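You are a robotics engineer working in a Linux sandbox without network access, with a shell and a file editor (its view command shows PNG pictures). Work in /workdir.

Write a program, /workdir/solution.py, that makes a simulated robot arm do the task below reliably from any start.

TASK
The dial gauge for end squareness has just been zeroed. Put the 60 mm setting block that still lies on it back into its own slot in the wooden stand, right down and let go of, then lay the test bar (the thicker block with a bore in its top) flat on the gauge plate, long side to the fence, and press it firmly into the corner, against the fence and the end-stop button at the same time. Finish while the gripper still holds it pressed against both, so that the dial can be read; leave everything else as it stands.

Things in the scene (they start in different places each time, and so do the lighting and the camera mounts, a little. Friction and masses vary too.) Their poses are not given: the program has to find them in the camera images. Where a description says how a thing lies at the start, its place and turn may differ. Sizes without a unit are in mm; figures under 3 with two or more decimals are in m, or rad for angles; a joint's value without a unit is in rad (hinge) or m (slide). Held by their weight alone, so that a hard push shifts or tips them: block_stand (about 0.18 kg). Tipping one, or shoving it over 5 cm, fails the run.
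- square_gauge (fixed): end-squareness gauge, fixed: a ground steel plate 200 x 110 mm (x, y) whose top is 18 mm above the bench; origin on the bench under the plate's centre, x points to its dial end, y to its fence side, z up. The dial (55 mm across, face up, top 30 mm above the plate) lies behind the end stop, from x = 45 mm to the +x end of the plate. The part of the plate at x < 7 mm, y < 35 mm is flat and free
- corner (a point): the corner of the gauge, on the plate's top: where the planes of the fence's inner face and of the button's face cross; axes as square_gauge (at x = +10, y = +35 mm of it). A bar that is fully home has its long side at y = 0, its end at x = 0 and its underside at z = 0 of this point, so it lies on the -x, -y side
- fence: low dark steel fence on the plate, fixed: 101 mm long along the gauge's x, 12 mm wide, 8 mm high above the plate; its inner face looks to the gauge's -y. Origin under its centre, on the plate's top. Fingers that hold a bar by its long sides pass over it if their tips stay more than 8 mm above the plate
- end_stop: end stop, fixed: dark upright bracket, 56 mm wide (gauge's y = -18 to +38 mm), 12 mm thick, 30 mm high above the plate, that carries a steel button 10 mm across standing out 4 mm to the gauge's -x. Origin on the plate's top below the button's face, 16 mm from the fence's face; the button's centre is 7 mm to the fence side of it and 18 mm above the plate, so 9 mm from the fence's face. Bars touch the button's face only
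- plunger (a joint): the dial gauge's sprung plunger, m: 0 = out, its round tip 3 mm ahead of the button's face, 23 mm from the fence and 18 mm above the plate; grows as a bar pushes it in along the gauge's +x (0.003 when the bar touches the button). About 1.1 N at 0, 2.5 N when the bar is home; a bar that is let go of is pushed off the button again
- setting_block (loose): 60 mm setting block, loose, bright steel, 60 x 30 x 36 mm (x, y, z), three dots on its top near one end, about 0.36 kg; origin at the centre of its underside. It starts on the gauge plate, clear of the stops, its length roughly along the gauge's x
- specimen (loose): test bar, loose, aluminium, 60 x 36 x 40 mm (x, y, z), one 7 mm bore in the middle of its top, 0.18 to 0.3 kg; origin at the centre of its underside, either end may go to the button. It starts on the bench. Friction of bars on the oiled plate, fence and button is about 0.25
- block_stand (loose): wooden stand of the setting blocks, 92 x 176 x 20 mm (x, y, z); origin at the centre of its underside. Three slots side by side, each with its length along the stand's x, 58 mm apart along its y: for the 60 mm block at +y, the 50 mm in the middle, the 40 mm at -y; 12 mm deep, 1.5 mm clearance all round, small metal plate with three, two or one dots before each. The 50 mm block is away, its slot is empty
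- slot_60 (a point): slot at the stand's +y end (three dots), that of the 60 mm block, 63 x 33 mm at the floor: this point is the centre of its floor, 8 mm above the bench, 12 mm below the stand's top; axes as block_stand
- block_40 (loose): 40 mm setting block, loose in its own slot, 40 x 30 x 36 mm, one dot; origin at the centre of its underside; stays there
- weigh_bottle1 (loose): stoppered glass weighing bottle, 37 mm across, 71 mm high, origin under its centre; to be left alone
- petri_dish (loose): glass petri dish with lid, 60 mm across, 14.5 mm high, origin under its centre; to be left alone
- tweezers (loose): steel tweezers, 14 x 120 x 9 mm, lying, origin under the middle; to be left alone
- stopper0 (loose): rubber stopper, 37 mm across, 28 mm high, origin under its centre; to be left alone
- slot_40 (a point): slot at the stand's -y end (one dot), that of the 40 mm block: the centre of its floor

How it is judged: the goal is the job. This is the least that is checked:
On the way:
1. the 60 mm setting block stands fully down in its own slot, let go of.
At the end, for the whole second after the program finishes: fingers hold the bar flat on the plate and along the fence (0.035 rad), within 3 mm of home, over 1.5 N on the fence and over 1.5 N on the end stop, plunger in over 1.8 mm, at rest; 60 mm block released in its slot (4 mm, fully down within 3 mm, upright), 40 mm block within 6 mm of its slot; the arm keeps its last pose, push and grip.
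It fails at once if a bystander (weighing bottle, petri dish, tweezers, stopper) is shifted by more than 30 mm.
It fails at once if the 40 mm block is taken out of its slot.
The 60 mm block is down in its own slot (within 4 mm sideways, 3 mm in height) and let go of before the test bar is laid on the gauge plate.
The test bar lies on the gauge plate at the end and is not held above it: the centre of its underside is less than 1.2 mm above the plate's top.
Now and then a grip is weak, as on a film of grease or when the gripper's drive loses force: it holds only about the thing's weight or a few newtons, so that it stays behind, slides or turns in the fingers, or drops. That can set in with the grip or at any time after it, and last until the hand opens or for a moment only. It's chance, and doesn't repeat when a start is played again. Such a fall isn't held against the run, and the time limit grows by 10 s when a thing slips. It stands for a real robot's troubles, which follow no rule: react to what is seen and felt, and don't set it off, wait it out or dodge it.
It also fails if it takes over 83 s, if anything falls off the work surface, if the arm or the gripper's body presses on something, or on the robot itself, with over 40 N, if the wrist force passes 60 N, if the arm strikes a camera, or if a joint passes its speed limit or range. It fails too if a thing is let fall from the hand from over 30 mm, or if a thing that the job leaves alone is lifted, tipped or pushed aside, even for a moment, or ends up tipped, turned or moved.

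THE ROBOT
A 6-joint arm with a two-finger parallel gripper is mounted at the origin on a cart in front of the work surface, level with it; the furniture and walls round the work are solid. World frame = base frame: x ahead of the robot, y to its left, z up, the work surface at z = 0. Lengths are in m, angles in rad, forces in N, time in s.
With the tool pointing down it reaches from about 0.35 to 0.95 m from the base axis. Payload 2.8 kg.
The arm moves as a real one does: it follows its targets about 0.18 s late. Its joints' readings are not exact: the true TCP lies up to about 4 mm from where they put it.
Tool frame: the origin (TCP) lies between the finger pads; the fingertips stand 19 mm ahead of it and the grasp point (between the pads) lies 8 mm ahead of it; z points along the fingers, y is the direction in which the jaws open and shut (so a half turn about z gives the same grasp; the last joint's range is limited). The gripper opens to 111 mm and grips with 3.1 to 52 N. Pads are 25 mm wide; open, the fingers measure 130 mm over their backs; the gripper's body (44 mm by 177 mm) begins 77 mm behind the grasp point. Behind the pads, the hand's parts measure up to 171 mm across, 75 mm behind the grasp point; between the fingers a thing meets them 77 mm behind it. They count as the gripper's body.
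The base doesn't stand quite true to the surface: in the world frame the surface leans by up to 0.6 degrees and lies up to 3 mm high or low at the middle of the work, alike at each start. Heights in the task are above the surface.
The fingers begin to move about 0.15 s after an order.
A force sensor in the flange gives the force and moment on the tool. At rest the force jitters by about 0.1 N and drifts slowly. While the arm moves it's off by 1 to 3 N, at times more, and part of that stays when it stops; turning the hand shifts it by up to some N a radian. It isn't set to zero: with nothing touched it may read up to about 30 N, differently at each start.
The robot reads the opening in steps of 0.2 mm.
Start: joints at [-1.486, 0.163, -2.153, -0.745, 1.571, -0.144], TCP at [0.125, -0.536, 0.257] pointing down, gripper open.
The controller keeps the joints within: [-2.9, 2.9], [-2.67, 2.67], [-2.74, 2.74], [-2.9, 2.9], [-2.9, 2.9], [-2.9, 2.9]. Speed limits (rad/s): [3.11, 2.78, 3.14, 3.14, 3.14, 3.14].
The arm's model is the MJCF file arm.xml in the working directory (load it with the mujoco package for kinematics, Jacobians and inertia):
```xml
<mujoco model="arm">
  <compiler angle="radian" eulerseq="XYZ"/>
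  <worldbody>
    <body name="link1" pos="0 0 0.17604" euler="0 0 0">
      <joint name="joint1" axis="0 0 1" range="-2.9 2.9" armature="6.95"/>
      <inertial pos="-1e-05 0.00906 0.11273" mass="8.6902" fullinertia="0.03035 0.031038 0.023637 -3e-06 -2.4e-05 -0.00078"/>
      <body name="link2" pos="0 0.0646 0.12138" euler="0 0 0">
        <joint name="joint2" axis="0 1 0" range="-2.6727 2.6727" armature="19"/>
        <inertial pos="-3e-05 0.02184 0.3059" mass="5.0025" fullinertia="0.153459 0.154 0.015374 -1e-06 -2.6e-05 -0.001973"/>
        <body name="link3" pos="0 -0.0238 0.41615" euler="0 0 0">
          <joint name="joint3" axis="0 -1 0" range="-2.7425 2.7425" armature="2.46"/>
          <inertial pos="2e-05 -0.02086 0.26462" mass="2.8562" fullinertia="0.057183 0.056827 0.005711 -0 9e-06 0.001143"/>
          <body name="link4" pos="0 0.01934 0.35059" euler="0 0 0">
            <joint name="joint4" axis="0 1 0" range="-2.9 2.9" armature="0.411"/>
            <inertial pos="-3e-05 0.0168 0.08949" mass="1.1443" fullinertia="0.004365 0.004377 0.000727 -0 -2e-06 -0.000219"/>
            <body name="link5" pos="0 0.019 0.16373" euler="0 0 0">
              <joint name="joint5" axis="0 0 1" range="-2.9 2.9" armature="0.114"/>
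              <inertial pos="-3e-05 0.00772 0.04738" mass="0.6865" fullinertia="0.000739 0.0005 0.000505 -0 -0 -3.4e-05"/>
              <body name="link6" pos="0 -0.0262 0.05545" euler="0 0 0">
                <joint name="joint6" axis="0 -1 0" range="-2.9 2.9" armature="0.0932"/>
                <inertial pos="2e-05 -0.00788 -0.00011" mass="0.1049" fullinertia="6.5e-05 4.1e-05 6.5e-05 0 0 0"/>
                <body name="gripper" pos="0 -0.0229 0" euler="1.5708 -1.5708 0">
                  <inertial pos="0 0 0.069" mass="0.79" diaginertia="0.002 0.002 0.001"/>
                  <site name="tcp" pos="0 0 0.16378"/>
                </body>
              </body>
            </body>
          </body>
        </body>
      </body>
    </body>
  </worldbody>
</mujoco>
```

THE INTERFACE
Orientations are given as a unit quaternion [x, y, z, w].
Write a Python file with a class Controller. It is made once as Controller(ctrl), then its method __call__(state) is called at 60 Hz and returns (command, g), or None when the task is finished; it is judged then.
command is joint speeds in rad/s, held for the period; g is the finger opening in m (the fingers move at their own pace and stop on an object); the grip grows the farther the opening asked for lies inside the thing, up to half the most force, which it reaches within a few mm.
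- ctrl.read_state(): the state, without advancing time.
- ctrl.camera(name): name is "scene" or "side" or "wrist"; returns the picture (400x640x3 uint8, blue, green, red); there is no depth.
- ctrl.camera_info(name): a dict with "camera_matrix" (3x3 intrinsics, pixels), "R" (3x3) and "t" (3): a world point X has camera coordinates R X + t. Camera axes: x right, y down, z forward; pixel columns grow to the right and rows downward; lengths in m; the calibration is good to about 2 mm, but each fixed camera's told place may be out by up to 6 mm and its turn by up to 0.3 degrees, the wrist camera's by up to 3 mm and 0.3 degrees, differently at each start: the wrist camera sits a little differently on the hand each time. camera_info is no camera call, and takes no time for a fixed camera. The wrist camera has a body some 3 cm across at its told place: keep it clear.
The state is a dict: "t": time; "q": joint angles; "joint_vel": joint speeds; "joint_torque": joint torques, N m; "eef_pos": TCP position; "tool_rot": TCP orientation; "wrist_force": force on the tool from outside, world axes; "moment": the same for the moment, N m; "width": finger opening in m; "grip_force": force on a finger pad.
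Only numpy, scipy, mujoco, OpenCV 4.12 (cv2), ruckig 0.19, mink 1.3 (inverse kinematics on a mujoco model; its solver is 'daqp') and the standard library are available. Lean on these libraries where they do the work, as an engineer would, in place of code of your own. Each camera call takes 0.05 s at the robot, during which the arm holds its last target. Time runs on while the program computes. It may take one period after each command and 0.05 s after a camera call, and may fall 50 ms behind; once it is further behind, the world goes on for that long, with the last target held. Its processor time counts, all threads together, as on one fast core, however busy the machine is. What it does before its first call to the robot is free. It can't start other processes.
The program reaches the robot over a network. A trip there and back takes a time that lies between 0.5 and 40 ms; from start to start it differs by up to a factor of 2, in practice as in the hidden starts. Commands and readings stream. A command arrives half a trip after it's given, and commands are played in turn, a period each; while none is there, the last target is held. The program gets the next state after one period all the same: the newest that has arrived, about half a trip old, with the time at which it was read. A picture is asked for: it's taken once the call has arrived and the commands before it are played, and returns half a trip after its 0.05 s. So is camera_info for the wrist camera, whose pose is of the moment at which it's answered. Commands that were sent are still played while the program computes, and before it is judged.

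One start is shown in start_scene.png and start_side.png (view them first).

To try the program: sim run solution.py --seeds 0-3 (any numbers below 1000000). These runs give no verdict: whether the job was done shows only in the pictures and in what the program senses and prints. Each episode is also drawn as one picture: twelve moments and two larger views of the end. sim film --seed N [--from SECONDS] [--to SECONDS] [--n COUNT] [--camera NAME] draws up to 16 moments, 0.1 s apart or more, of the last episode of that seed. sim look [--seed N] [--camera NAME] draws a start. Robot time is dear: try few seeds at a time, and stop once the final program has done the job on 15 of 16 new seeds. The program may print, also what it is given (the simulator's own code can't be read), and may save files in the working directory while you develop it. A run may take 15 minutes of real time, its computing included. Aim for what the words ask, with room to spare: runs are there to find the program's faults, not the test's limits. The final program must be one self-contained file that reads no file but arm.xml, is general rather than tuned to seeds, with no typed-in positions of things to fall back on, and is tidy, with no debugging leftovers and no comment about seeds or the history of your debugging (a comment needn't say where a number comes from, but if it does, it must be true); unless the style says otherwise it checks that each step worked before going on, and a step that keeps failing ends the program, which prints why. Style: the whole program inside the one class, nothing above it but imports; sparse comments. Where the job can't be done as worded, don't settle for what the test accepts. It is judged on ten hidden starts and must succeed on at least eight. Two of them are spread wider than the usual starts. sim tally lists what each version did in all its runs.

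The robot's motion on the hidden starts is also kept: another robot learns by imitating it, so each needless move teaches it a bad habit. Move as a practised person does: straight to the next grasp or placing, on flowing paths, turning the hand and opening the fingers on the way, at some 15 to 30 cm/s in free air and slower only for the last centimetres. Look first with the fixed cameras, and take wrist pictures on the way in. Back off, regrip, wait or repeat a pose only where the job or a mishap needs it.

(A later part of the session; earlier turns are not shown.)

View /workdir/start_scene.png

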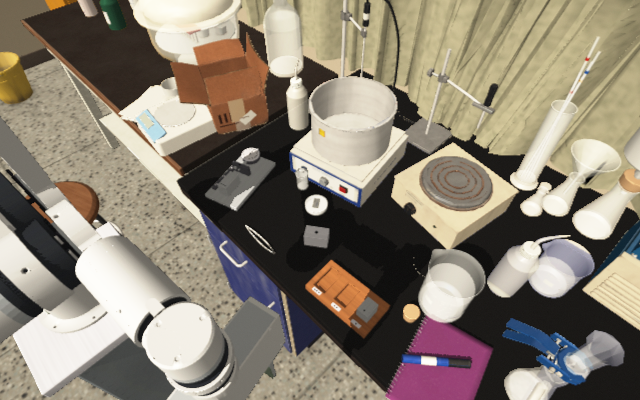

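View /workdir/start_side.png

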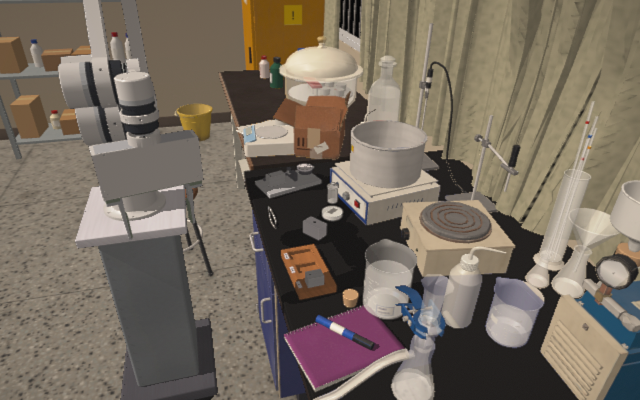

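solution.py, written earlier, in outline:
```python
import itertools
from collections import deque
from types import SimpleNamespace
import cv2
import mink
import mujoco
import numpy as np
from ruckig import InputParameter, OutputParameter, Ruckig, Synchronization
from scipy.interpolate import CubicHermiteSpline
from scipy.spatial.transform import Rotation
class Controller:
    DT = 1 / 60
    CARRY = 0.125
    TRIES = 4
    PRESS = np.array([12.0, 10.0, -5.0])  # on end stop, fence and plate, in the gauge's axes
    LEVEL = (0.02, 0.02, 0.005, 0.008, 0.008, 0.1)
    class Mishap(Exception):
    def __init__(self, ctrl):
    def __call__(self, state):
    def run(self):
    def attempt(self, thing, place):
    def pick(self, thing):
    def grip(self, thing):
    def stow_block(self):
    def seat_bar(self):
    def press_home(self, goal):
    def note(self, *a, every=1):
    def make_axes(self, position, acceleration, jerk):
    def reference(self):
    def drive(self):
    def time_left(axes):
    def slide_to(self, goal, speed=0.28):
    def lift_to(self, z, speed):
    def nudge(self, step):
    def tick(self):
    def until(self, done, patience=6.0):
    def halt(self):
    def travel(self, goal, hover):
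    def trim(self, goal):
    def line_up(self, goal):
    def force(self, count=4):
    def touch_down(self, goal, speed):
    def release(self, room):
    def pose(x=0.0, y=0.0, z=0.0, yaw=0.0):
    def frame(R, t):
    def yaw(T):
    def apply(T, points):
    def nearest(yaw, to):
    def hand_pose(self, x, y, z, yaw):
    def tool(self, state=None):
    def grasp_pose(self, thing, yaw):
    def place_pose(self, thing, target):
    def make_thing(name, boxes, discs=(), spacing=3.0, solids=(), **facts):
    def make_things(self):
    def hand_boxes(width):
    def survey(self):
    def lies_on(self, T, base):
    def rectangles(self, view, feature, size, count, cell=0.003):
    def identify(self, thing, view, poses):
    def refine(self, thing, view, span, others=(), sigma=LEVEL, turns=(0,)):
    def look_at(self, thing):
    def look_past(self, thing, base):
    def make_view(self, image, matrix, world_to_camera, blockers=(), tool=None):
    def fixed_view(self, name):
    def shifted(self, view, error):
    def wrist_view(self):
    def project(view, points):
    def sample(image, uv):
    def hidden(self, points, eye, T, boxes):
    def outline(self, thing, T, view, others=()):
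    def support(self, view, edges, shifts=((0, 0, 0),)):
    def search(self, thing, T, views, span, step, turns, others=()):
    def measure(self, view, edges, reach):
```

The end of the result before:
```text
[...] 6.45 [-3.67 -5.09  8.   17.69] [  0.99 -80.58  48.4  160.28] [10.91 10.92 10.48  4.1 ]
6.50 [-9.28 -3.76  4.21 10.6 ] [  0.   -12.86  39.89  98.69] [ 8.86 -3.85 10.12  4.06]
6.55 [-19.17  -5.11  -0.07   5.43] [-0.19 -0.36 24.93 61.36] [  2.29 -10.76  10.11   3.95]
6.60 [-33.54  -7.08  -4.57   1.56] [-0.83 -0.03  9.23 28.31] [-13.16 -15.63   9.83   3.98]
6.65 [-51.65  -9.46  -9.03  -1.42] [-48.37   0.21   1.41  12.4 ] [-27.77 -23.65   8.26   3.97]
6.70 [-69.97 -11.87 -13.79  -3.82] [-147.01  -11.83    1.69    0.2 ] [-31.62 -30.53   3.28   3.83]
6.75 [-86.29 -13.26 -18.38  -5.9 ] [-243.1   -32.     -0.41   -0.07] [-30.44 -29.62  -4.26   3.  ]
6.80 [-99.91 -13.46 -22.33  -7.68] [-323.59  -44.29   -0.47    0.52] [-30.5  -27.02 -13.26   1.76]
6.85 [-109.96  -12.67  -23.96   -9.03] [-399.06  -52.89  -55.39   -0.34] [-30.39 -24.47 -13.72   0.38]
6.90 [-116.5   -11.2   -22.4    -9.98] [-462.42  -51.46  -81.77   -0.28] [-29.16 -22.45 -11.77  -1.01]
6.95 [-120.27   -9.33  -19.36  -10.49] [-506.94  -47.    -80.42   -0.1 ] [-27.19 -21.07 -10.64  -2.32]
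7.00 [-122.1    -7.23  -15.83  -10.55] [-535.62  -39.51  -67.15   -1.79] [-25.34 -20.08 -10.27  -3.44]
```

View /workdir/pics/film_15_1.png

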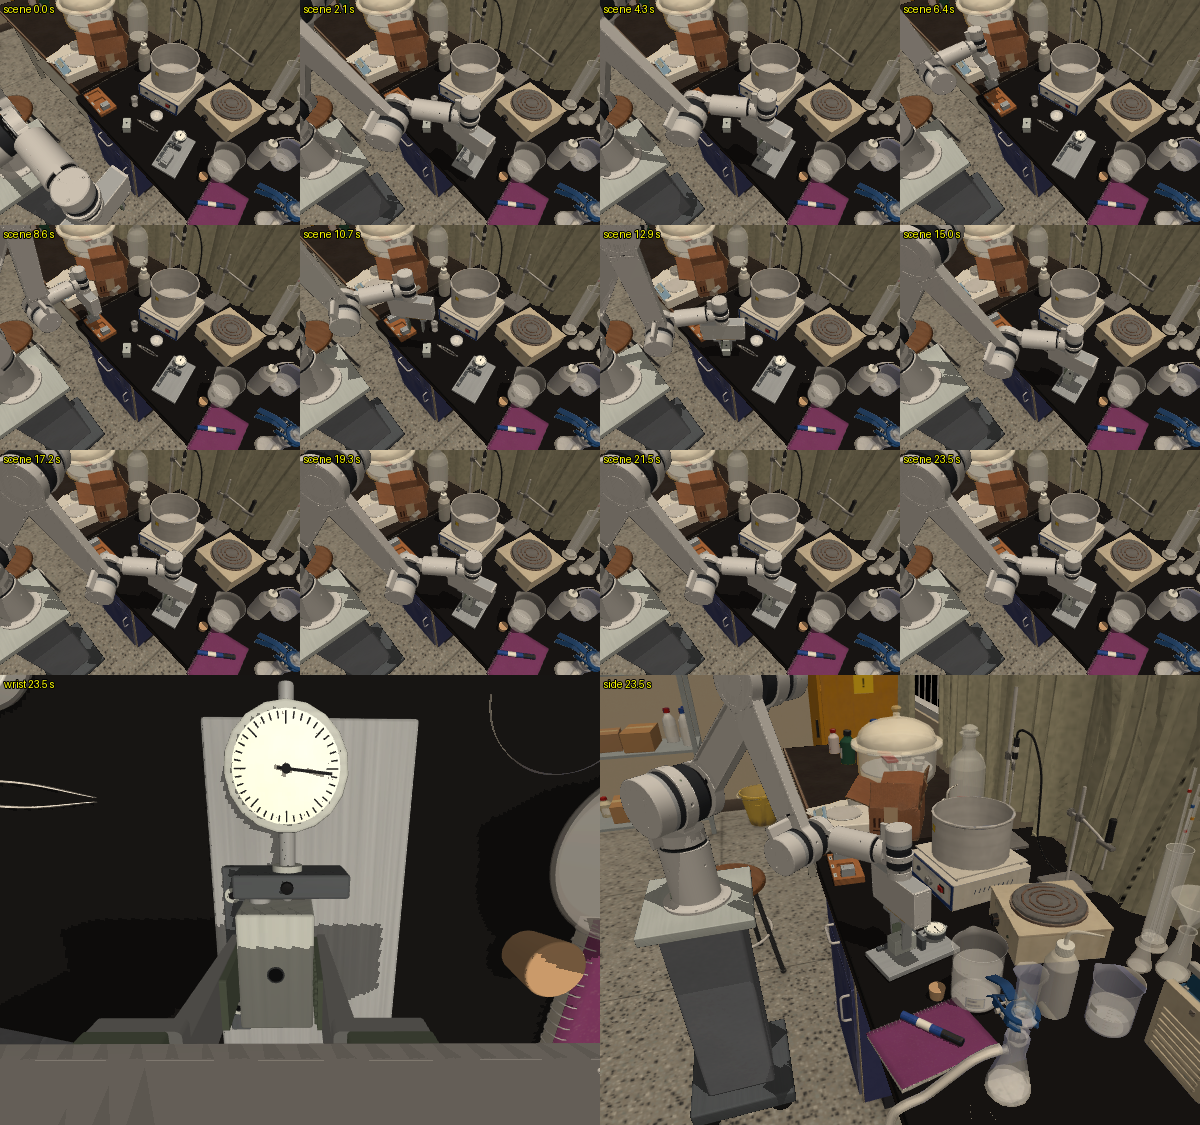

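```bash
cd /workdir; cat > dev/id2.py <<'E'
import pickle,glob,numpy as np,mujoco
from scipy.signal import lfilter
np.set_printoptions(precision=3,suppress=True,linewidth=220)
m=mujoco.MjModel.from_xml_path('arm.xml');D=mujoco.MjData(m)
for f in sorted(glob.glob('dev/sv/*')):
  L=pickle.load(open(f,'rb'))['log']
  t=np.array([l[0]['t'] for l in L]);q=np.array([l[0]['q'] for l in L]);v=np.array([l[0]['joint_vel'] for l in L]);qc=np.array([l[2] for l in L]);tau=np.array([l[0]['joint_torque'] for l in L])
  B=[];M=[]
  for i in range(len(L)):
    D.qpos[:]=q[i];D.qvel[:]=v[i];mujoco.mj_forward(m,D);B.append(D.qfrc_bias.copy());MM=np.zeros((6,6));
    M.append(1/D.qLDiagInv.copy())
  tau=tau-np.array(B)
  gaps=np.flatnonzero(np.diff(t)>0.03);segs=[(a+16,b) for a,b in zip(np.r_[0,gaps],np.r_[gaps,len(t)]) if b-a>100]
  h=1/480;tt=np.arange(0,t[-1],h)
  print(f,segs)
  for j in (0,1,2,3,5):
    best=None
    for d in np.arange(0.0,.22,.008):
      for T in (0.001,0.01,0.02,0.03,0.04,0.05,0.06,.08,.1):
       for order in (1,2):
        r=np.interp(tt-d,t,qc[:,j])-qc[0,j];a=np.exp(-h/T)
        for _ in range(order): r=lfilter([1-a],[1,-a],r)
        rd=np.interp(t,tt,np.gradient(r,h));r=np.interp(t,tt,r)+qc[0,j];e=r-q[:,j]
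        X=[];Y=[]
        for k,(a_,b_) in enumerate(segs):
            s=slice(a_,b_);I=np.cumsum(e[s])/60
            x=np.c_[e[s],I,v[s,j],rd[s]];y=tau[s,j]
            X.append(x[6:]-x[:-6]);Y.append(y[6:]-y[:-6])
        X=np.vstack(X);Y=np.concatenate(Y);c,*_=np.linalg.lstsq(X,Y,rcond=None);res=np.std(X@c-Y)
        if best is None or res<best[0]: best=(res,d,T,order,c,np.std(Y))
    mv=np.abs(v[:,j]);sl=(mv>0.01)&(mv<.1)
    print(j+1,best,'fric',np.median(np.abs(tau[sl,j])),np.mean(M,0)[j])
E
python dev/id2.py
```

```text
dev/sv/1799221513689039036.pkl [(np.int64(16), np.int64(178)), (np.int64(310), np.int64(481)), (np.int64(613), np.int64(726))]
1 (np.float64(0.9822322584468922), np.float64(0.088), 0.1, 1, array([3903.162,  355.817, -179.581,   92.704]), np.float64(5.489834590725052)) fric 14.064021283451494 7.836211384410524
2 (np.float64(3.0973252252567955), np.float64(0.088), 0.1, 1, array([4540.272, 1230.625, -294.386,  201.966]), np.float64(15.414743127330013)) fric 20.577869095295966 20.357281624481494
3 (np.float64(1.5044354485344114), np.float64(0.048), 0.08, 2, array([2035.965, 2412.106, -102.495,  100.844]), np.float64(5.733216042384824)) fric 10.322784547031214 3.2611823846228525
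4 (np.float64(0.2794063251725597), np.float64(0.0), 0.08, 2, array([771.321, 216.778, -16.706, -23.719]), np.float64(1.0936325403213716)) fric 4.16683924589031 0.5121082008495168
6 (np.float64(0.09790328749163081), np.float64(0.088), 0.08, 2, array([401.282, -19.635,  -0.971,  16.405]), np.float64(0.273090460162397)) fric 0.7055478127371562 0.0942410013113161
dev/sv/1799221514323651440.pkl [(np.int64(16), np.int64(139)), (np.int64(271), np.int64(467)), (np.int64(599), np.int64(763))]
1 (np.float64(1.2701192506232954), np.float64(0.096), 0.1, 1, array([3353.238,  493.464, -192.496,  149.942]), np.float64(5.440171887253757)) fric 13.532134448929764 8.000395826622459
2 (np.float64(2.719276656310123), np.float64(0.04), 0.06, 2, array([5283.49 ,  321.341, -243.305,    1.678]), np.float64(12.761062668720221)) fric 20.199606169574892 20.464104179832564
3 (np.float64(1.5883030042118094), np.float64(0.056), 0.08, 2, array([2162.906, 2424.794,  -85.859,   98.326]), np.float64(6.035024983620663)) fric 10.337165583342024 3.2657503385305584
4 (np.float64(0.48764478256624033), np.float64(0.008), 0.08, 2, array([724.194, 307.399, -12.957, -18.021]), np.float64(1.3348046708051202)) fric 4.173733120393967 0.512109057997645
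6 (np.float64(0.07909691110569325), np.float64(0.088), 0.08, 2, array([451.28 , -13.03 ,  -1.716,  19.03 ]), np.float64(0.2691940909605035)) fric 0.6971464523959077 0.09424100131131616
dev/sv/1799221533510414613.pkl [(np.int64(16), np.int64(243)), (np.int64(375), np.int64(633)), (np.int64(765), np.int64(887))]
1 (np.float64(0.7533050594009234), np.float64(0.056), 0.08, 2, array([3670.558, 3579.451, -176.403,  190.331]), np.float64(4.261876240450027)) fric 12.707667303087401 7.994304346173396
2 (np.float64(3.2387233465088836), np.float64(0.08), 0.1, 1, array([4666.353,  811.794, -252.906,  119.318]), np.float64(11.766038989412992)) fric 20.397968486245162 20.466775718564758
3 (np.float64(1.3896576820865116), np.float64(0.056), 0.08, 2, array([2170.659, 2429.758,  -92.361,  103.334]), np.float64(5.323332392380576)) fric 10.332978989941303 3.2765083224829454
4 (np.float64(0.4210744402927364), np.float64(0.008), 0.08, 2, array([757.927, 324.967, -16.338, -16.032]), np.float64(1.6541400537980042)) fric 4.183445313398429 0.5121091469086271
6 (np.float64(0.09349409466705873), np.float64(0.08), 0.08, 2, array([405.066, -33.041,  -1.134,  13.735]), np.float64(0.2996786888659847)) fric 0.6994731356028352 0.09424100131131632
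```

```bash
cd /workdir; cat > dev/id3.py <<'E'
import pickle,glob,numpy as np,mujoco,mink,sys
sys.path.insert(0,'.')
from scipy.signal import lfilter
from scipy.optimize import least_squares
from scipy.spatial.transform import Rotation as Ro
np.set_printoptions(precision=3,suppress=True,linewidth=220)
m=mujoco.MjModel.from_xml_path('arm.xml');D=mujoco.MjData(m)
L=pickle.load(open('dev/runs/22050019.pkl','rb'))['log']
cfg=mink.Configuration(m,L[0][0]['q']);task=mink.FrameTask('tcp','site',1.,1.);qc=[]
for s,r,o in L:
    task.set_target(mink.SE3.from_rotation_and_translation(mink.SO3.from_matrix(Ro.from_euler('xz',[np.pi,r[3]]).as_matrix()),r[:3]))
    cfg.integrate_inplace(mink.solve_ik(cfg,[task],1/60,'daqp',1e-6),1/60);qc.append(cfg.q.copy())
qc=np.array(qc)
t=np.array([l[0]['t'] for l in L]);q=np.array([l[0]['q'] for l in L]);v=np.array([l[0]['joint_vel'] for l in L]);tau=np.array([l[0]['joint_torque'] for l in L])
for i in range(len(L)):
    D.qpos[:]=q[i];D.qvel[:]=v[i];mujoco.mj_forward(m,D);tau[i]-=D.qfrc_bias
np.set_printoptions(precision=1)
for i in range(len(L)):
    if (6.2<t[i]<8.9 and i%4==0) or (15.2<t[i]<22 and i%12==0): print('%.2f'%t[i],L[i][1][:3]*1000,L[i][0]['eef_pos']*1000,(qc-q)[i]*1000,v[i]*1000,tau[i])
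np.set_printoptions(precision=3)
h=1/240;n=np.searchsorted(t,15);tt=np.arange(0,t[n],h)
T2=np.c_[t,t+1/60].ravel();Q2=np.stack([np.r_[qc[:1],qc[:-1]],qc],1).reshape(-1,6);T2=np.maximum.accumulate(T2)+np.arange(len(T2))*1e-9
for j,kp,kd,f,M in ((0,4000,180,13,8),(1,5000,280,20,20),(2,2000,100,10,3),(3,400,15,4,.5),(5,200,5,.7,.1)):
    from scipy.interpolate import CubicHermiteSpline as H
    u,ix=np.unique(t,return_index=True);qq=H(u,q[ix,j],v[ix,j])(tt)
    def fn(x):
        d,T,kp,kd,ki,im,al,be,e0=x
        r=np.interp(tt-d,T2,Q2[:,j])-qc[0,j];a=np.exp(-h/abs(T))
        for _ in range(2): r=lfilter([1-a],[1,-a],r)
        r+=qc[0,j];rd=np.gradient(r,h);e=r-qq-e0*1e-3;I=np.zeros(len(tt));z=0
        for k in range(len(tt)): z=min(max(z+ki*e[k]*h,-im),im);I[k]=z
        y=np.interp(t[:n],tt,kp*e+I+kd*al*rd+be*np.gradient(rd,h))-kd*v[:n,j]
        return y-tau[:n,j]
    best=None
    for d0,T0 in ((.05,.065),(.1,.04)):
        x0=np.array([d0,T0,kp,kd,kp*4,f*1.2,1,M*.1,0.01]);r=least_squares(fn,x0,x_scale=np.abs(x0)+.01,loss='soft_l1',f_scale=f*.1,max_nfev=60)
        if best is None or r.cost<best.cost: best=r
    print(j+1,best.x,np.std(best.fun),np.median(np.abs(best.fun)))
E
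python dev/id3.py
```

```text
6.21 [442.9  91.5 110.3] [443.9  76.  126.2] [ 35.   66.6   2.2 -59.8  -0.1  50. ] [248.5 101.1  29.8 -51.9   0.2 360.3] [ 7.  60.7 10.  -6.3 -0.1  0.7]
6.34 [442.7  91.3 105. ] [444.2  85.4 119.9] [ 13.3  59.1  -1.3 -53.5  -0.   13. ] [  90.9  320.6    2.5 -265.2   -0.2  146.1] [10.5 30.5 11.1 -4.4 -0.1  0.6]
6.41 [441.5  90.9  99.7] [443.2  87.5 114. ] [  7.9  61.8  -6.1 -66.9  -0.   -1.4] [  51.8  286.     0.3 -213.7   -1.2   73.3] [12.3 17.2 10.6 -6.  -0.1  0.7]
6.47 [440.7  90.6  94.3] [443.3  88.6 109.7] [  4.5  66.8  -9.7 -76.3  -0.   -9.4] [  29.3  277.5    0.1 -315.9    0.4   -0.4] [13.1 30.6  6.2 -6.2 -0.1  0.6]
6.54 [440.6  90.5  89. ] [444.4  89.2 106.1] [  3.2  71.5 -10.3 -78.1  -0.   -9.8] [   8.   300.     0.3 -358.2   -0.6    0.9] [12.7 36.  -1.7 -5.7 -0.1 -0.3]
6.61 [440.6  90.5  83.7] [445.5  89.3 102.1] [  3.   74.3 -10.5 -77.7  -0.   -7.9] [  -0.2  330.2    0.1 -371.4    0.4  -70.8] [13.  35.8 -7.7 -5.6 -0.1 -0.7]
6.67 [440.6  90.5  78.3] [446.2  89.3  97.4] [  3.   75.5 -10.2 -76.6  -0.   -5.1] [   0.7  349.8   -0.4 -370.5    0.5  -25.5] [ 12.5  32.9 -10.9  -5.6  -0.1  -0.7]
6.74 [440.6  90.5  73. ] [446.6  89.3  92.2] [  3.   75.6  -9.6 -75.4  -0.   -3.6] [   1.   357.5   -6.2 -367.1   -0.4  -15.1] [ 12.3  30.2 -11.5  -5.6  -0.1  -0.7]
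6.81 [440.6  90.5  68. ] [446.1  89.3  86.6] [  3.   74.2  -7.8 -73.   -0.   -2.9] [  -0.8  359.9  -11.3 -354.3   -0.4   -7.8] [12.3 28.9 -9.  -5.6 -0.1 -0.7]
6.88 [440.6  90.5  65. ] [445.8  89.3  81. ] [  3.   63.3  -6.8 -61.8  -0.   -2.5] [   0.1  358.     0.9 -351.8   -1.1   -3.8] [12.3 27.7 -8.8 -5.6 -0.1 -0.7]
6.94 [440.6  90.5  64.5] [445.4  89.3  75.5] [  3.   42.2  -6.7 -41.5  -0.   -2.4] [  -1.2  340.     0.9 -313.5    0.1   -2.1] [12.3 17.8 -7.4 -5.2 -0.1 -0.7]
7.08 [440.4  90.6  64.3] [443.6  89.3  66.2] [  3.2   7.4  -6.8 -12.2  -0.   -1.8] [   1.3  131.2  -21.4 -115.5    2.    -6. ] [ 17.2 -10.5 -10.7  -5.   -0.1  -0.7]
7.15 [440.1  90.7  62.8] [442.6  89.3  64.8] [  3.3   9.2  -5.4 -13.9  -0.   -1.6] [ 11.9  32.3 -25.3 -58.7   1.4  -4.8] [16.8  0.7 -9.3 -5.2 -0.1 -0.7]
7.22 [439.9  90.9  60.9] [442.4  89.8  65.1] [  2.6  17.1  -3.9 -18.5  -0.   -0.9] [ 16.8   1.2 -17.9 -62.4   0.6  -7.8] [14.8 20.7 -9.4 -5.2 -0.1 -0.7]
7.28 [439.7  90.9  60.5] [442.7  90.2  65.7] [  1.7  18.4  -3.2 -15.8  -0.   -0.4] [ 13.6  34.5 -12.5 -94.2  -0.1  -3.7] [14.3 39.1 -9.5 -5.1 -0.1 -0.7]
7.35 [439.5  90.9  60.5] [442.6  90.6  65.2] [  1.   14.3  -3.2 -10.   -0.   -0.2] [ 10.1  87.7  -8.6 -89.9   0.3  -1.1] [14.2 33.4 -9.8 -4.8 -0.1 -0.7]
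7.42 [439.3  90.9  60.5] [441.8  90.8  63.3] [ 0.4  8.1 -3.1 -6.  -0.  -0.3] [  5.6  90.6 -10.5 -51.7   0.2   0.1] [14.3 17.7 -9.8 -4.9 -0.1 -0.7]
7.48 [439.2  90.8  60.4] [440.7  90.9  61.5] [-0.   3.4 -2.6 -3.9 -0.  -0.4] [  2.9  56.9 -11.  -31.7   0.9  -0.2] [14.4 11.  -9.5 -5.1 -0.1 -0.7]
7.55 [439.3  90.8  59.5] [440.1  90.9  60.7] [-0.2  5.1 -1.6 -5.9 -0.  -0.4] [  0.5  19.5  -8.6 -22.3   0.5  -1.5] [14.5 13.  -9.4 -5.1 -0.1 -0.7]
7.62 [439.3  90.7  58.1] [440.   90.9  60.7] [-0.4 10.4 -0.5 -9.8 -0.  -0.5] [  0.3   2.8  -6.1 -24.8   0.3  -2.1] [14.2 21.9 -9.3 -5.1 -0.1 -0.7]
7.68 [439.4  90.7  56.8] [440.2  90.9  60.8] [ -0.5  15.6   0.3 -12.7  -0.   -0.5] [  0.4  25.1   0.7 -48.7  -0.5  -1.6] [13.8 31.6 -9.3 -5.1 -0.1 -0.7]
7.75 [439.4  90.6  55.5] [440.3  90.9  60.4] [ -0.6  18.7   0.8 -14.3  -0.   -0.5] [  0.1  60.7  -0.8 -65.6   0.2  -2. ] [13.2 33.  -8.5 -5.  -0.1 -0.7]
7.82 [439.4  90.6  54.1] [440.1  90.9  59.2] [ -0.7  19.5   1.3 -15.2  -0.   -0.4] [ -0.3  88.6  -0.7 -70.3   0.1  -2.3] [12.6 29.  -7.3 -5.1 -0.1 -0.7]
7.88 [439.5  90.5  52.8] [439.6  90.9  57.4] [ -0.9  19.    2.1 -15.4  -0.   -0.4] [ -0.1  99.   -0.1 -77.    0.4  -3.1] [11.8 24.6 -5.8 -5.1 -0.1 -0.7]
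7.95 [439.7  90.5  51.5] [439.1  90.9  55.6] [ -1.   18.2   3.  -15.1  -0.   -0.4] [ -0.2  97.1   0.9 -76.8   0.6  -1.8] [10.9 22.1 -3.8 -5.2 -0.1 -0.7]
8.02 [439.8  90.4  50.1] [438.7  90.9  54. ] [ -1.1  17.7   3.8 -14.9  -0.   -0.4] [  0.3  91.6   0.9 -74.9  -0.3  -2. ] [10.  21.6 -1.2 -5.1 -0.1 -0.7]
8.08 [439.8  90.4  48.8] [438.4  90.9  52.6] [ -1.1  17.7   4.4 -15.   -0.   -0.2] [ -0.1  85.5  -0.2 -76.6  -0.1  -2.1] [ 9.  22.4  2.2 -5.  -0.1 -0.7]
8.15 [439.8  90.4  47.5] [438.1  90.9  51.2] [ -1.1  17.9   5.  -15.2  -0.   -0.1] [  0.3  83.8   0.1 -73.6  -0.   -0.9] [ 8.  23.4  5.8 -5.  -0.1 -0.7]
8.22 [439.8  90.4  46.1] [437.8  90.8  49.8] [ -1.1  18.1   5.7 -15.3  -0.   -0.1] [ -0.8  84.8  -0.5 -77.4   0.7  -1.2] [ 7.2 23.9  9.7 -4.9 -0.1 -0.7]
8.28 [439.8  90.4  45.5] [437.5  90.8  48.5] [ -1.1  15.2   5.9 -12.6  -0.   -0. ] [ -0.1  86.1  12.5 -72.9   1.3  -1.2] [ 6.3 23.9 12.6 -5.  -0.1 -0.7]
8.35 [439.8  90.4  45.7] [438.   90.9  47.3] [-1.1  8.7  4.2 -7.2 -0.  -0. ] [  0.   85.4  30.3 -71.9   0.1  -0.4] [ 5.4 21.  11.  -5.1 -0.1 -0.7]
8.42 [439.8  90.4  45.2] [438.6  90.9  46.2] [-1.1  5.7  2.6 -5.  -0.  -0. ] [  0.7  63.   22.2 -42.7  -0.3   0.6] [ 4.6 13.1 10.3 -4.9 -0.1 -0.7]
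8.48 [439.8  90.4  44.7] [438.9  90.9  45.5] [-1.1  5.1  1.8 -5.1 -0.  -0. ] [ -0.3  29.   12.  -21.3   1.   -0.1] [ 3.7 14.4 10.7 -5.1 -0.1 -0.7]
8.55 [439.8  90.4  44.1] [439.3  90.9  45.4] [-1.1  6.1  1.4 -5.4 -0.  -0. ] [ -0.4  14.6   9.8 -30.8   0.4   0.5] [ 2.8 20.8 10.8 -5.1 -0.1 -0.7]
8.62 [439.8  90.4  43.6] [439.8  90.9  45.5] [-1.1  7.4  1.  -5.5 -0.  -0. ] [ -0.   18.4   8.2 -30.6  -0.8   0.3] [ 1.9 24.6 10.7 -5.  -0.1 -0.7]
8.68 [439.8  90.4  43.1] [440.1  90.9  45.3] [-1.1  8.1  0.8 -5.6 -0.  -0. ] [  0.3  29.2   6.9 -29.4   0.3  -0.1] [ 1.  25.1 10.7 -5.  -0.1 -0.7]
8.75 [439.8  90.4  42.5] [440.2  90.9  44.8] [-1.1  8.2  0.6 -5.7 -0.  -0. ] [ -0.7  36.5   5.6 -28.7   0.    0.5] [ 0.1 23.9 10.7 -5.  -0.1 -0.7]
8.82 [439.8  90.4  42. ] [440.2  90.9  44.2] [-1.1  8.   0.5 -5.7 -0.  -0. ] [  0.4  39.5   5.7 -30.2   0.2   0.8] [-0.8 22.5 10.7 -5.  -0.1 -0.7]
8.88 [439.8  90.4  41.5] [440.5  90.9  43.9] [-1.1  7.6  0.4 -4.3 -0.  -0. ] [ -0.1  35.3  -1.7 -63.4   0.1   0.3] [-1.7 23.7 10.6 -3.4 -0.1 -0.7]
15.29 [ 475.8 -429.9   50.7] [ 475.  -430.9   51.5] [ 2.   2.6 -0.9 -5.   0.   1.9] [  0.8  29.7   2.2 -35.   -0.1   0.1] [-14.9   7.8  12.4  -5.   -0.1  -0.7]
15.49 [ 477.6 -427.5   48.8] [ 475.8 -431.7   52.3] [ 6.6  6.  -1.6 -4.1 -0.   6.5] [  0.9   5.9   1.1 -29.6   0.3  -0.8] [-1.2 27.8 10.1 -4.8 -0.1  0.5]
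15.69 [ 479.3 -426.1   47.9] [ 475.6 -431.4   50.2] [ 9.7  4.  -0.3 -1.3  0.   4.8] [ 16.4  29.2  -0.4 -12.7   2.   25.2] [18.8 21.1  9.2 -4.8 -0.2  0.7]
15.89 [ 479.9 -425.3   47.6] [ 478.3 -428.4   49. ] [ 5.1  1.6 -0.4  1.2  0.3  2.5] [27.1  2.9 -0.2 -7.4 -1.4 14.4] [16.  25.1 10.7 -3.4 -0.1  0.7]
16.09 [ 480.2 -424.6   47.8] [ 479.8 -426.9   49. ] [ 2.7  0.7 -1.2  1.8  0.4  1.6] [ 8.2  0.1 -0.3 -0.2 -0.7  6.6] [16.9 26.1 10.2 -3.2 -0.1  0.7]
16.29 [ 480.5 -424.    48. ] [ 479.9 -426.7   49. ] [ 2.8 -0.1 -1.9  1.9  1.8  1.4] [ 2.4 -0.3  0.4  0.3 -4.7  6.1] [18.9 22.8  8.7 -3.2  0.4  0.7]
16.49 [ 480.6 -423.5   48.2] [ 479.9 -426.6   49. ] [ 3.1 -0.9 -2.7  1.9  2.9  1.2] [ 1.3  0.  -1.4  0.2 -4.1  4.1] [20.2 19.   7.  -3.2  0.8  0.7]
16.69 [ 480.7 -423.    48.5] [ 479.9 -426.6   49. ] [ 3.3 -1.7 -3.6  1.9  3.8  1. ] [ 1.2  0.2 -1.4 -0.6 -3.4  3. ] [21.2 14.9  5.1 -3.2  1.1  0.7]
16.89 [ 480.7 -422.6   48.8] [ 479.9 -426.6   49. ] [ 3.5 -2.7 -4.6  1.8  4.4  0.8] [ 1.3  0.3 -1.  -0.2 -3.4  1.9] [22.  10.6  3.  -3.2  1.3  0.7]
17.09 [ 480.6 -422.2   49.1] [ 479.9 -426.5   49. ] [ 3.6 -3.7 -5.6  1.8  4.9  0.7] [ 0.5  0.4  0.1  0.6 -1.   0.6] [22.6  5.8  0.8 -3.3  1.5  0.7]
17.29 [ 480.5 -421.9   49.4] [ 480.  -426.5   49. ] [ 3.7 -4.8 -6.8  1.8  5.3  0.6] [ 0.6 -0.1 -1.  -0.9 -2.3  0.6] [23.   0.7 -1.7 -3.3  1.6  0.7]
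17.49 [ 480.3 -421.5   49.7] [ 480.  -426.5   49. ] [ 3.8 -6.  -8.   1.7  5.6  0.6] [ 0.1 -0.1 -0.4 -0.8 -1.9  1.1] [23.4 -4.8 -4.3 -3.3  1.7  0.7]
17.69 [ 480.1 -421.2   50.1] [ 480.  -426.5   49. ] [ 3.8 -7.1 -9.2  1.7  5.8  0.5] [-0.5 -0.5 -1.  -2.  -1.8  1.3] [ 23.6 -10.4  -7.   -3.4   1.8   0.7]
17.89 [ 479.9 -420.8   50.4] [ 480.  -426.5   49. ] [  3.9  -8.3 -10.4   1.6   6.    0.5] [ 0.6  0.2 -0.   0.4 -0.8  0.8] [ 23.8 -16.1  -9.8  -3.4   1.8   0.7]
18.09 [ 479.7 -420.5   50.8] [ 480.  -426.5   49. ] [  3.9  -9.5 -11.7   1.6   6.1   0.5] [-0.3 -0.2 -0.2 -0.3 -0.8 -0.4] [ 24.  -22.  -12.6  -3.4   1.9   0.7]
18.29 [ 479.6 -420.2   51.1] [ 479.8 -426.1   49.1] [  3.8  -9.9 -11.7   1.5   6.1  -0.1] [ 2.2 -7.6 -4.6  2.4 -2.2 20.4] [ 23.  -21.3 -12.4  -3.5   1.9   0.5]
18.49 [ 479.8 -420.2   49.1] [ 479.8 -426.    49.3] [  4.   -4.5 -10.2  -2.2   6.1  -0.1] [  1.   -0.5  -5.2 -17.9  -0.3  -1.6] [ 24.1 -16.7 -13.4  -3.8   1.9   0.5]
18.69 [ 480.  -420.1   47.9] [ 479.8 -426.    49.4] [ 4.3 -1.4 -9.3 -3.5  6.1  0.2] [  0.4   0.1  -7.8 -20.1  -0.4  -1.6] [25.   4.5 -9.7 -5.   1.9  0.6]
18.89 [ 480.  -419.9   47.3] [ 479.8 -426.    49.5] [ 4.6 -0.2 -9.1 -3.3  6.1  0.5] [ 0.5 -0.1 -3.5 -6.5 -0.8 -0.3] [25.9 16.  -8.3 -5.7  1.9  0.7]
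19.09 [ 479.9 -419.5   46.9] [ 479.8 -426.    49.7] [ 4.9  0.6 -9.2 -3.4  6.1  0.8] [ 0.6  0.  -3.4 -7.8 -0.8  0.4] [26.6 21.2 -8.  -5.8  1.9  0.8]
19.29 [ 479.7 -419.3   46.4] [ 479.8 -425.9   49.8] [ 4.2  1.5 -9.4 -3.4  7.7  0.2] [-0.3  0.2 -3.6 -7.6 -0.   0.6] [25.1 25.4 -8.2 -5.8  2.4  0.6]
19.49 [ 479.4 -419.    46.2] [ 479.8 -426.    49.5] [  4.2   0.6 -10.   -2.    7.8   0.1] [ 0.2  3.  -2.  -7.7 -0.8  0.3] [25.1 22.6 -8.7 -4.9  2.5  0.6]
19.69 [ 479.1 -418.8   46.1] [ 479.8 -425.9   49.6] [  4.    0.3 -10.4  -1.3   7.7  -0.1] [ 0.2  0.5 -4.  -7.7  0.5  0.3] [24.7 22.6 -9.8 -4.6  2.5  0.6]
19.89 [ 479.  -418.7   45.8] [ 479.8 -425.9   49.6] [  4.    0.8 -10.2  -0.8   7.7  -0.2] [ 0.9  1.5 -2.5 -7.   0.2  0.1] [ 24.4  22.3 -10.7  -4.4   2.5   0.6]
20.09 [ 478.9 -418.7   45.5] [ 479.8 -425.9   49.6] [  3.9   1.1 -10.1  -0.4   7.7  -0.2] [ 0.2  1.8 -0.9 -6.7  0.5 -0.7] [ 24.3  23.4 -10.7  -4.2   2.5   0.5]
20.29 [ 478.7 -418.5   45.4] [ 479.7 -425.9   49.5] [  3.9   0.9 -10.4   0.    7.7  -0.2] [ 0.   1.1 -1.9 -5.3  0.9  0. ] [ 24.1  24.  -10.8  -3.9   2.4   0.5]
20.49 [ 478.6 -418.4   45.3] [ 479.7 -425.9   49.5] [  3.8   0.8 -10.6   0.4   7.7  -0.3] [ 0.1  0.9 -2.5 -5.1  0.4 -0. ] [ 23.8  24.1 -11.3  -3.8   2.5   0.5]
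20.69 [ 478.5 -418.4   45.1] [ 479.7 -425.8   49.5] [  3.7   1.  -10.6   0.7   7.7  -0.4] [ 0.4  1.2 -0.9 -4.8 -0.1 -0.7] [ 23.7  24.2 -11.7  -3.6   2.5   0.5]
20.89 [ 478.4 -418.4   45. ] [ 479.7 -425.8   49.4] [  3.7   1.  -10.5   1.    7.7  -0.5] [-1.1  0.8  0.2 -3.1 -0.2 -0. ] [ 23.5  24.5 -11.8  -3.5   2.5   0.4]
21.09 [ 478.3 -418.3   44.9] [ 479.7 -425.8   49.4] [  3.6   1.  -10.6   1.2   7.7  -0.5] [-0.   0.1 -0.8 -2.4 -0.  -0.5] [ 23.3  24.7 -12.   -3.4   2.5   0.4]
21.36 [ 478.3 -418.3   44.9] [ 479.7 -425.8   49.4] [  3.6   0.8 -10.5   1.7   7.7  -0.5] [ 0.   0.3 -0.4 -0.7 -0.8  0.1] [ 23.1  24.8 -12.1  -3.3   2.5   0.4]
21.56 [ 478.3 -418.3   44.9] [ 479.7 -425.8   49.4] [  3.6   0.8 -10.5   1.7   7.7  -0.5] [ 0.5 -0.4 -0.4 -0.4  0.1  0.2] [ 23.1  24.8 -12.1  -3.3   2.5   0.4]
21.76 [ 478.3 -418.3   44.9] [ 479.7 -425.8   49.4] [  3.6   0.8 -10.5   1.7   7.7  -0.5] [ 0.4 -0.2 -0.1  0.2  0.6  0.1] [ 23.1  24.8 -12.1  -3.3   2.5   0.4]
21.96 [ 478.3 -418.3   44.9] [ 479.7 -425.8   49.4] [  3.6   0.8 -10.5   1.7   7.7  -0.5] [ 0.4 -0.5 -0.4 -0.7  0.3 -0.3] [ 23.1  24.8 -12.1  -3.3   2.5   0.4]
1 [    0.05      0.       30.142    61.789 15934.688    14.916     1.154    -1.809    -0.121] 1.5112336530322423 0.5853711313383947
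2 [    0.072     0.027   500.802   259.494 30547.8      19.708     0.995    -1.511     0.1  ] 5.769658376002085 3.055613123071854
3 [    0.025     0.       43.749    11.144 18874.526    10.136     1.05      0.268     0.007] 3.3046564580492195 1.2071533208591667
4 [   0.054    0.006   11.647    2.86  5910.778    4.495    0.743   -0.096    0.346] 0.7655542556512969 0.4225698937857425
6 [   0.079    0.       1.188    0.705 2957.561    0.714    1.143   -0.013    0.01 ] 0.027349966981978825 0.009014862240654398
```

```bash
cd /workdir; cat > dev/t3.py <<'E'
import sys;sys.path.insert(0,'.')
from solution import *
import pickle,glob,time
np.set_printoptions(precision=2,suppress=True,linewidth=220)
class Fake:
    def __init__(s,d): s.d=d
    def read_state(s): return s.d['st']
    def camera(s,n): return s.d[n][0]
    def camera_info(s,n): return s.d[n][1]
for g in (1,1.4,1.8,2.2):
  print('gamma',g)
  for f in sorted(glob.glob('dev/sv/*')):
    P=pickle.load(open(f,'rb'))['pics'];d={p['n']:(p['im'],p['info']) for p in P[:3]};d['st']=P[0]['a']
    C=Controller(Fake(d));C.survey();o=[]
    for n in ('gauge','stand','bar'):
        th=getattr(C,n);r=[]
        if n=='gauge' and '1533510' in f: continue
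        for p in P:
            if p['tag'] in (n+'_hi',n+'_lo'):
                T=C.tool(p['a']);v=C.make_view(p['im'],C.wrist_matrix,C.wrist_mount@np.linalg.inv(T),[(T,C.hand_boxes(p['a']['width']))])
                v.image=255*(v.image/255)**g
                C.refine(th,v,.016,turns=(-.03,0,.03));C.refine(th,v,.002);r.append(C.show(th.T))
        o.append((n,round(r[1][2],2),(r[1]-r[0])[:3]))
    print(o)
C=Controller(Fake(d))
for r in (.4,.5,.65):
  o=[]
  for z in (.16,.125,.1,.08,.06,.045):
    C.reach_task.set_target(mink.SE3.from_matrix(C.hand_pose(r,0,z,0)))
    for _ in range(200): C.arm.integrate_inplace(mink.solve_ik(C.arm,[C.reach_task],C.DT,'daqp',damping=1e-6,limits=C.limits),C.DT)
    o.append(C.arm.q.copy())
  o=np.array(o);print(r,o[-1],'\n',(o-o[-1])[:,1:4].T*1000)
E
python dev/t3.py
```

```text
gamma 1
[('gauge', np.float64(-1.17), array([ 0.12, -0.35, -0.52])), ('stand', np.float64(-2.66), array([-0.17, -0.49, -0.71])), ('bar', np.float64(-1.55), array([-0.15, -0.33, -1.19]))]
[('gauge', np.float64(-5.41), array([ 0.03, -0.21, -0.28])), ('stand', np.float64(0.38), array([-0.2 , -0.23, -0.27])), ('bar', np.float64(-1.98), array([ 0.14, -0.22, -0.37]))]
[('stand', np.float64(-5.23), array([-0.7 , -0.59, -0.7 ])), ('bar', np.float64(-4.27), array([-0.13, -0.47, -1.89]))]
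gamma 1.4
[('gauge', np.float64(-1.55), array([ 0.13, -0.37, -0.22])), ('stand', np.float64(-2.76), array([-0.15, -0.48, -0.25])), ('bar', np.float64(-2.82), array([-0.08, -0.37, -0.61]))]
[('gauge', np.float64(-5.78), array([ 0.08, -0.18, -0.13])), ('stand', np.float64(0.11), array([ 0.01, -0.22, -0.13])), ('bar', np.float64(-2.81), array([ 0.22, -0.17,  0.29]))]
[('stand', np.float64(-5.38), array([-0.33, -0.54, -0.85])), ('bar', np.float64(-5.3), array([-0.03, -0.39, -1.05]))]
gamma 1.8
[('gauge', np.float64(-1.87), array([ 0.17, -0.38,  0.14])), ('stand', np.float64(-2.97), array([-0.02, -0.47, -0.16])), ('bar', np.float64(-3.86), array([-0.02, -0.38, -0.1 ]))]
[('gauge', np.float64(-6.15), array([ 0.12, -0.17,  0.06])), ('stand', np.float64(-0.1), array([ 0.17, -0.21, -0.  ])), ('bar', np.float64(-3.67), array([ 0.29, -0.13,  0.87]))]
[('stand', np.float64(-5.85), array([-0.3 , -0.54, -0.9 ])), ('bar', np.float64(-6.13), array([ 0.05, -0.34, -0.47]))]
gamma 2.2
[('gauge', np.float64(-2.18), array([ 0.21, -0.37,  0.4 ])), ('stand', np.float64(-3.24), array([ 0.08, -0.44, -0.01])), ('bar', np.float64(-4.84), array([ 0.06, -0.42,  0.42]))]
[('gauge', np.float64(-6.45), array([ 0.12, -0.16,  0.33])), ('stand', np.float64(-0.33), array([ 0.29, -0.17,  0.2 ])), ('bar', np.float64(-4.53), array([ 0.36, -0.12,  1.37]))]
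[('stand', np.float64(-6.2), array([-0.3 , -0.51, -0.78])), ('bar', np.float64(-6.95), array([ 0.11, -0.28, -0.01]))]
0.4 [-0.2   0.81 -2.71 -1.95  1.57 -0.2 ] 
 [[-644.45 -454.84 -310.53 -194.49  -81.37    0.  ]
 [  32.47    0.6   -10.9   -12.72   -7.89    0.  ]
 [ 676.92  455.44  299.63  181.77   73.48    0.  ]]
0.5 [-0.16  0.73 -2.42 -1.58  1.57 -0.16] 
 [[-407.46 -289.32 -200.48 -127.88  -54.75    0.  ]
 [  21.19    0.38   -6.9    -8.05   -5.      0.  ]
 [ 428.65  289.7   193.58  119.84   49.75    0.  ]]
0.65 [-0.12  0.81 -1.97 -1.2   1.57 -0.12] 
 [[-262.3  -187.15 -130.62  -83.98  -36.31    0.  ]
 [  15.31    0.27   -4.93   -5.74   -3.58    0.  ]
 [ 277.61  187.43  125.69   78.23   32.73    0.  ]]
```

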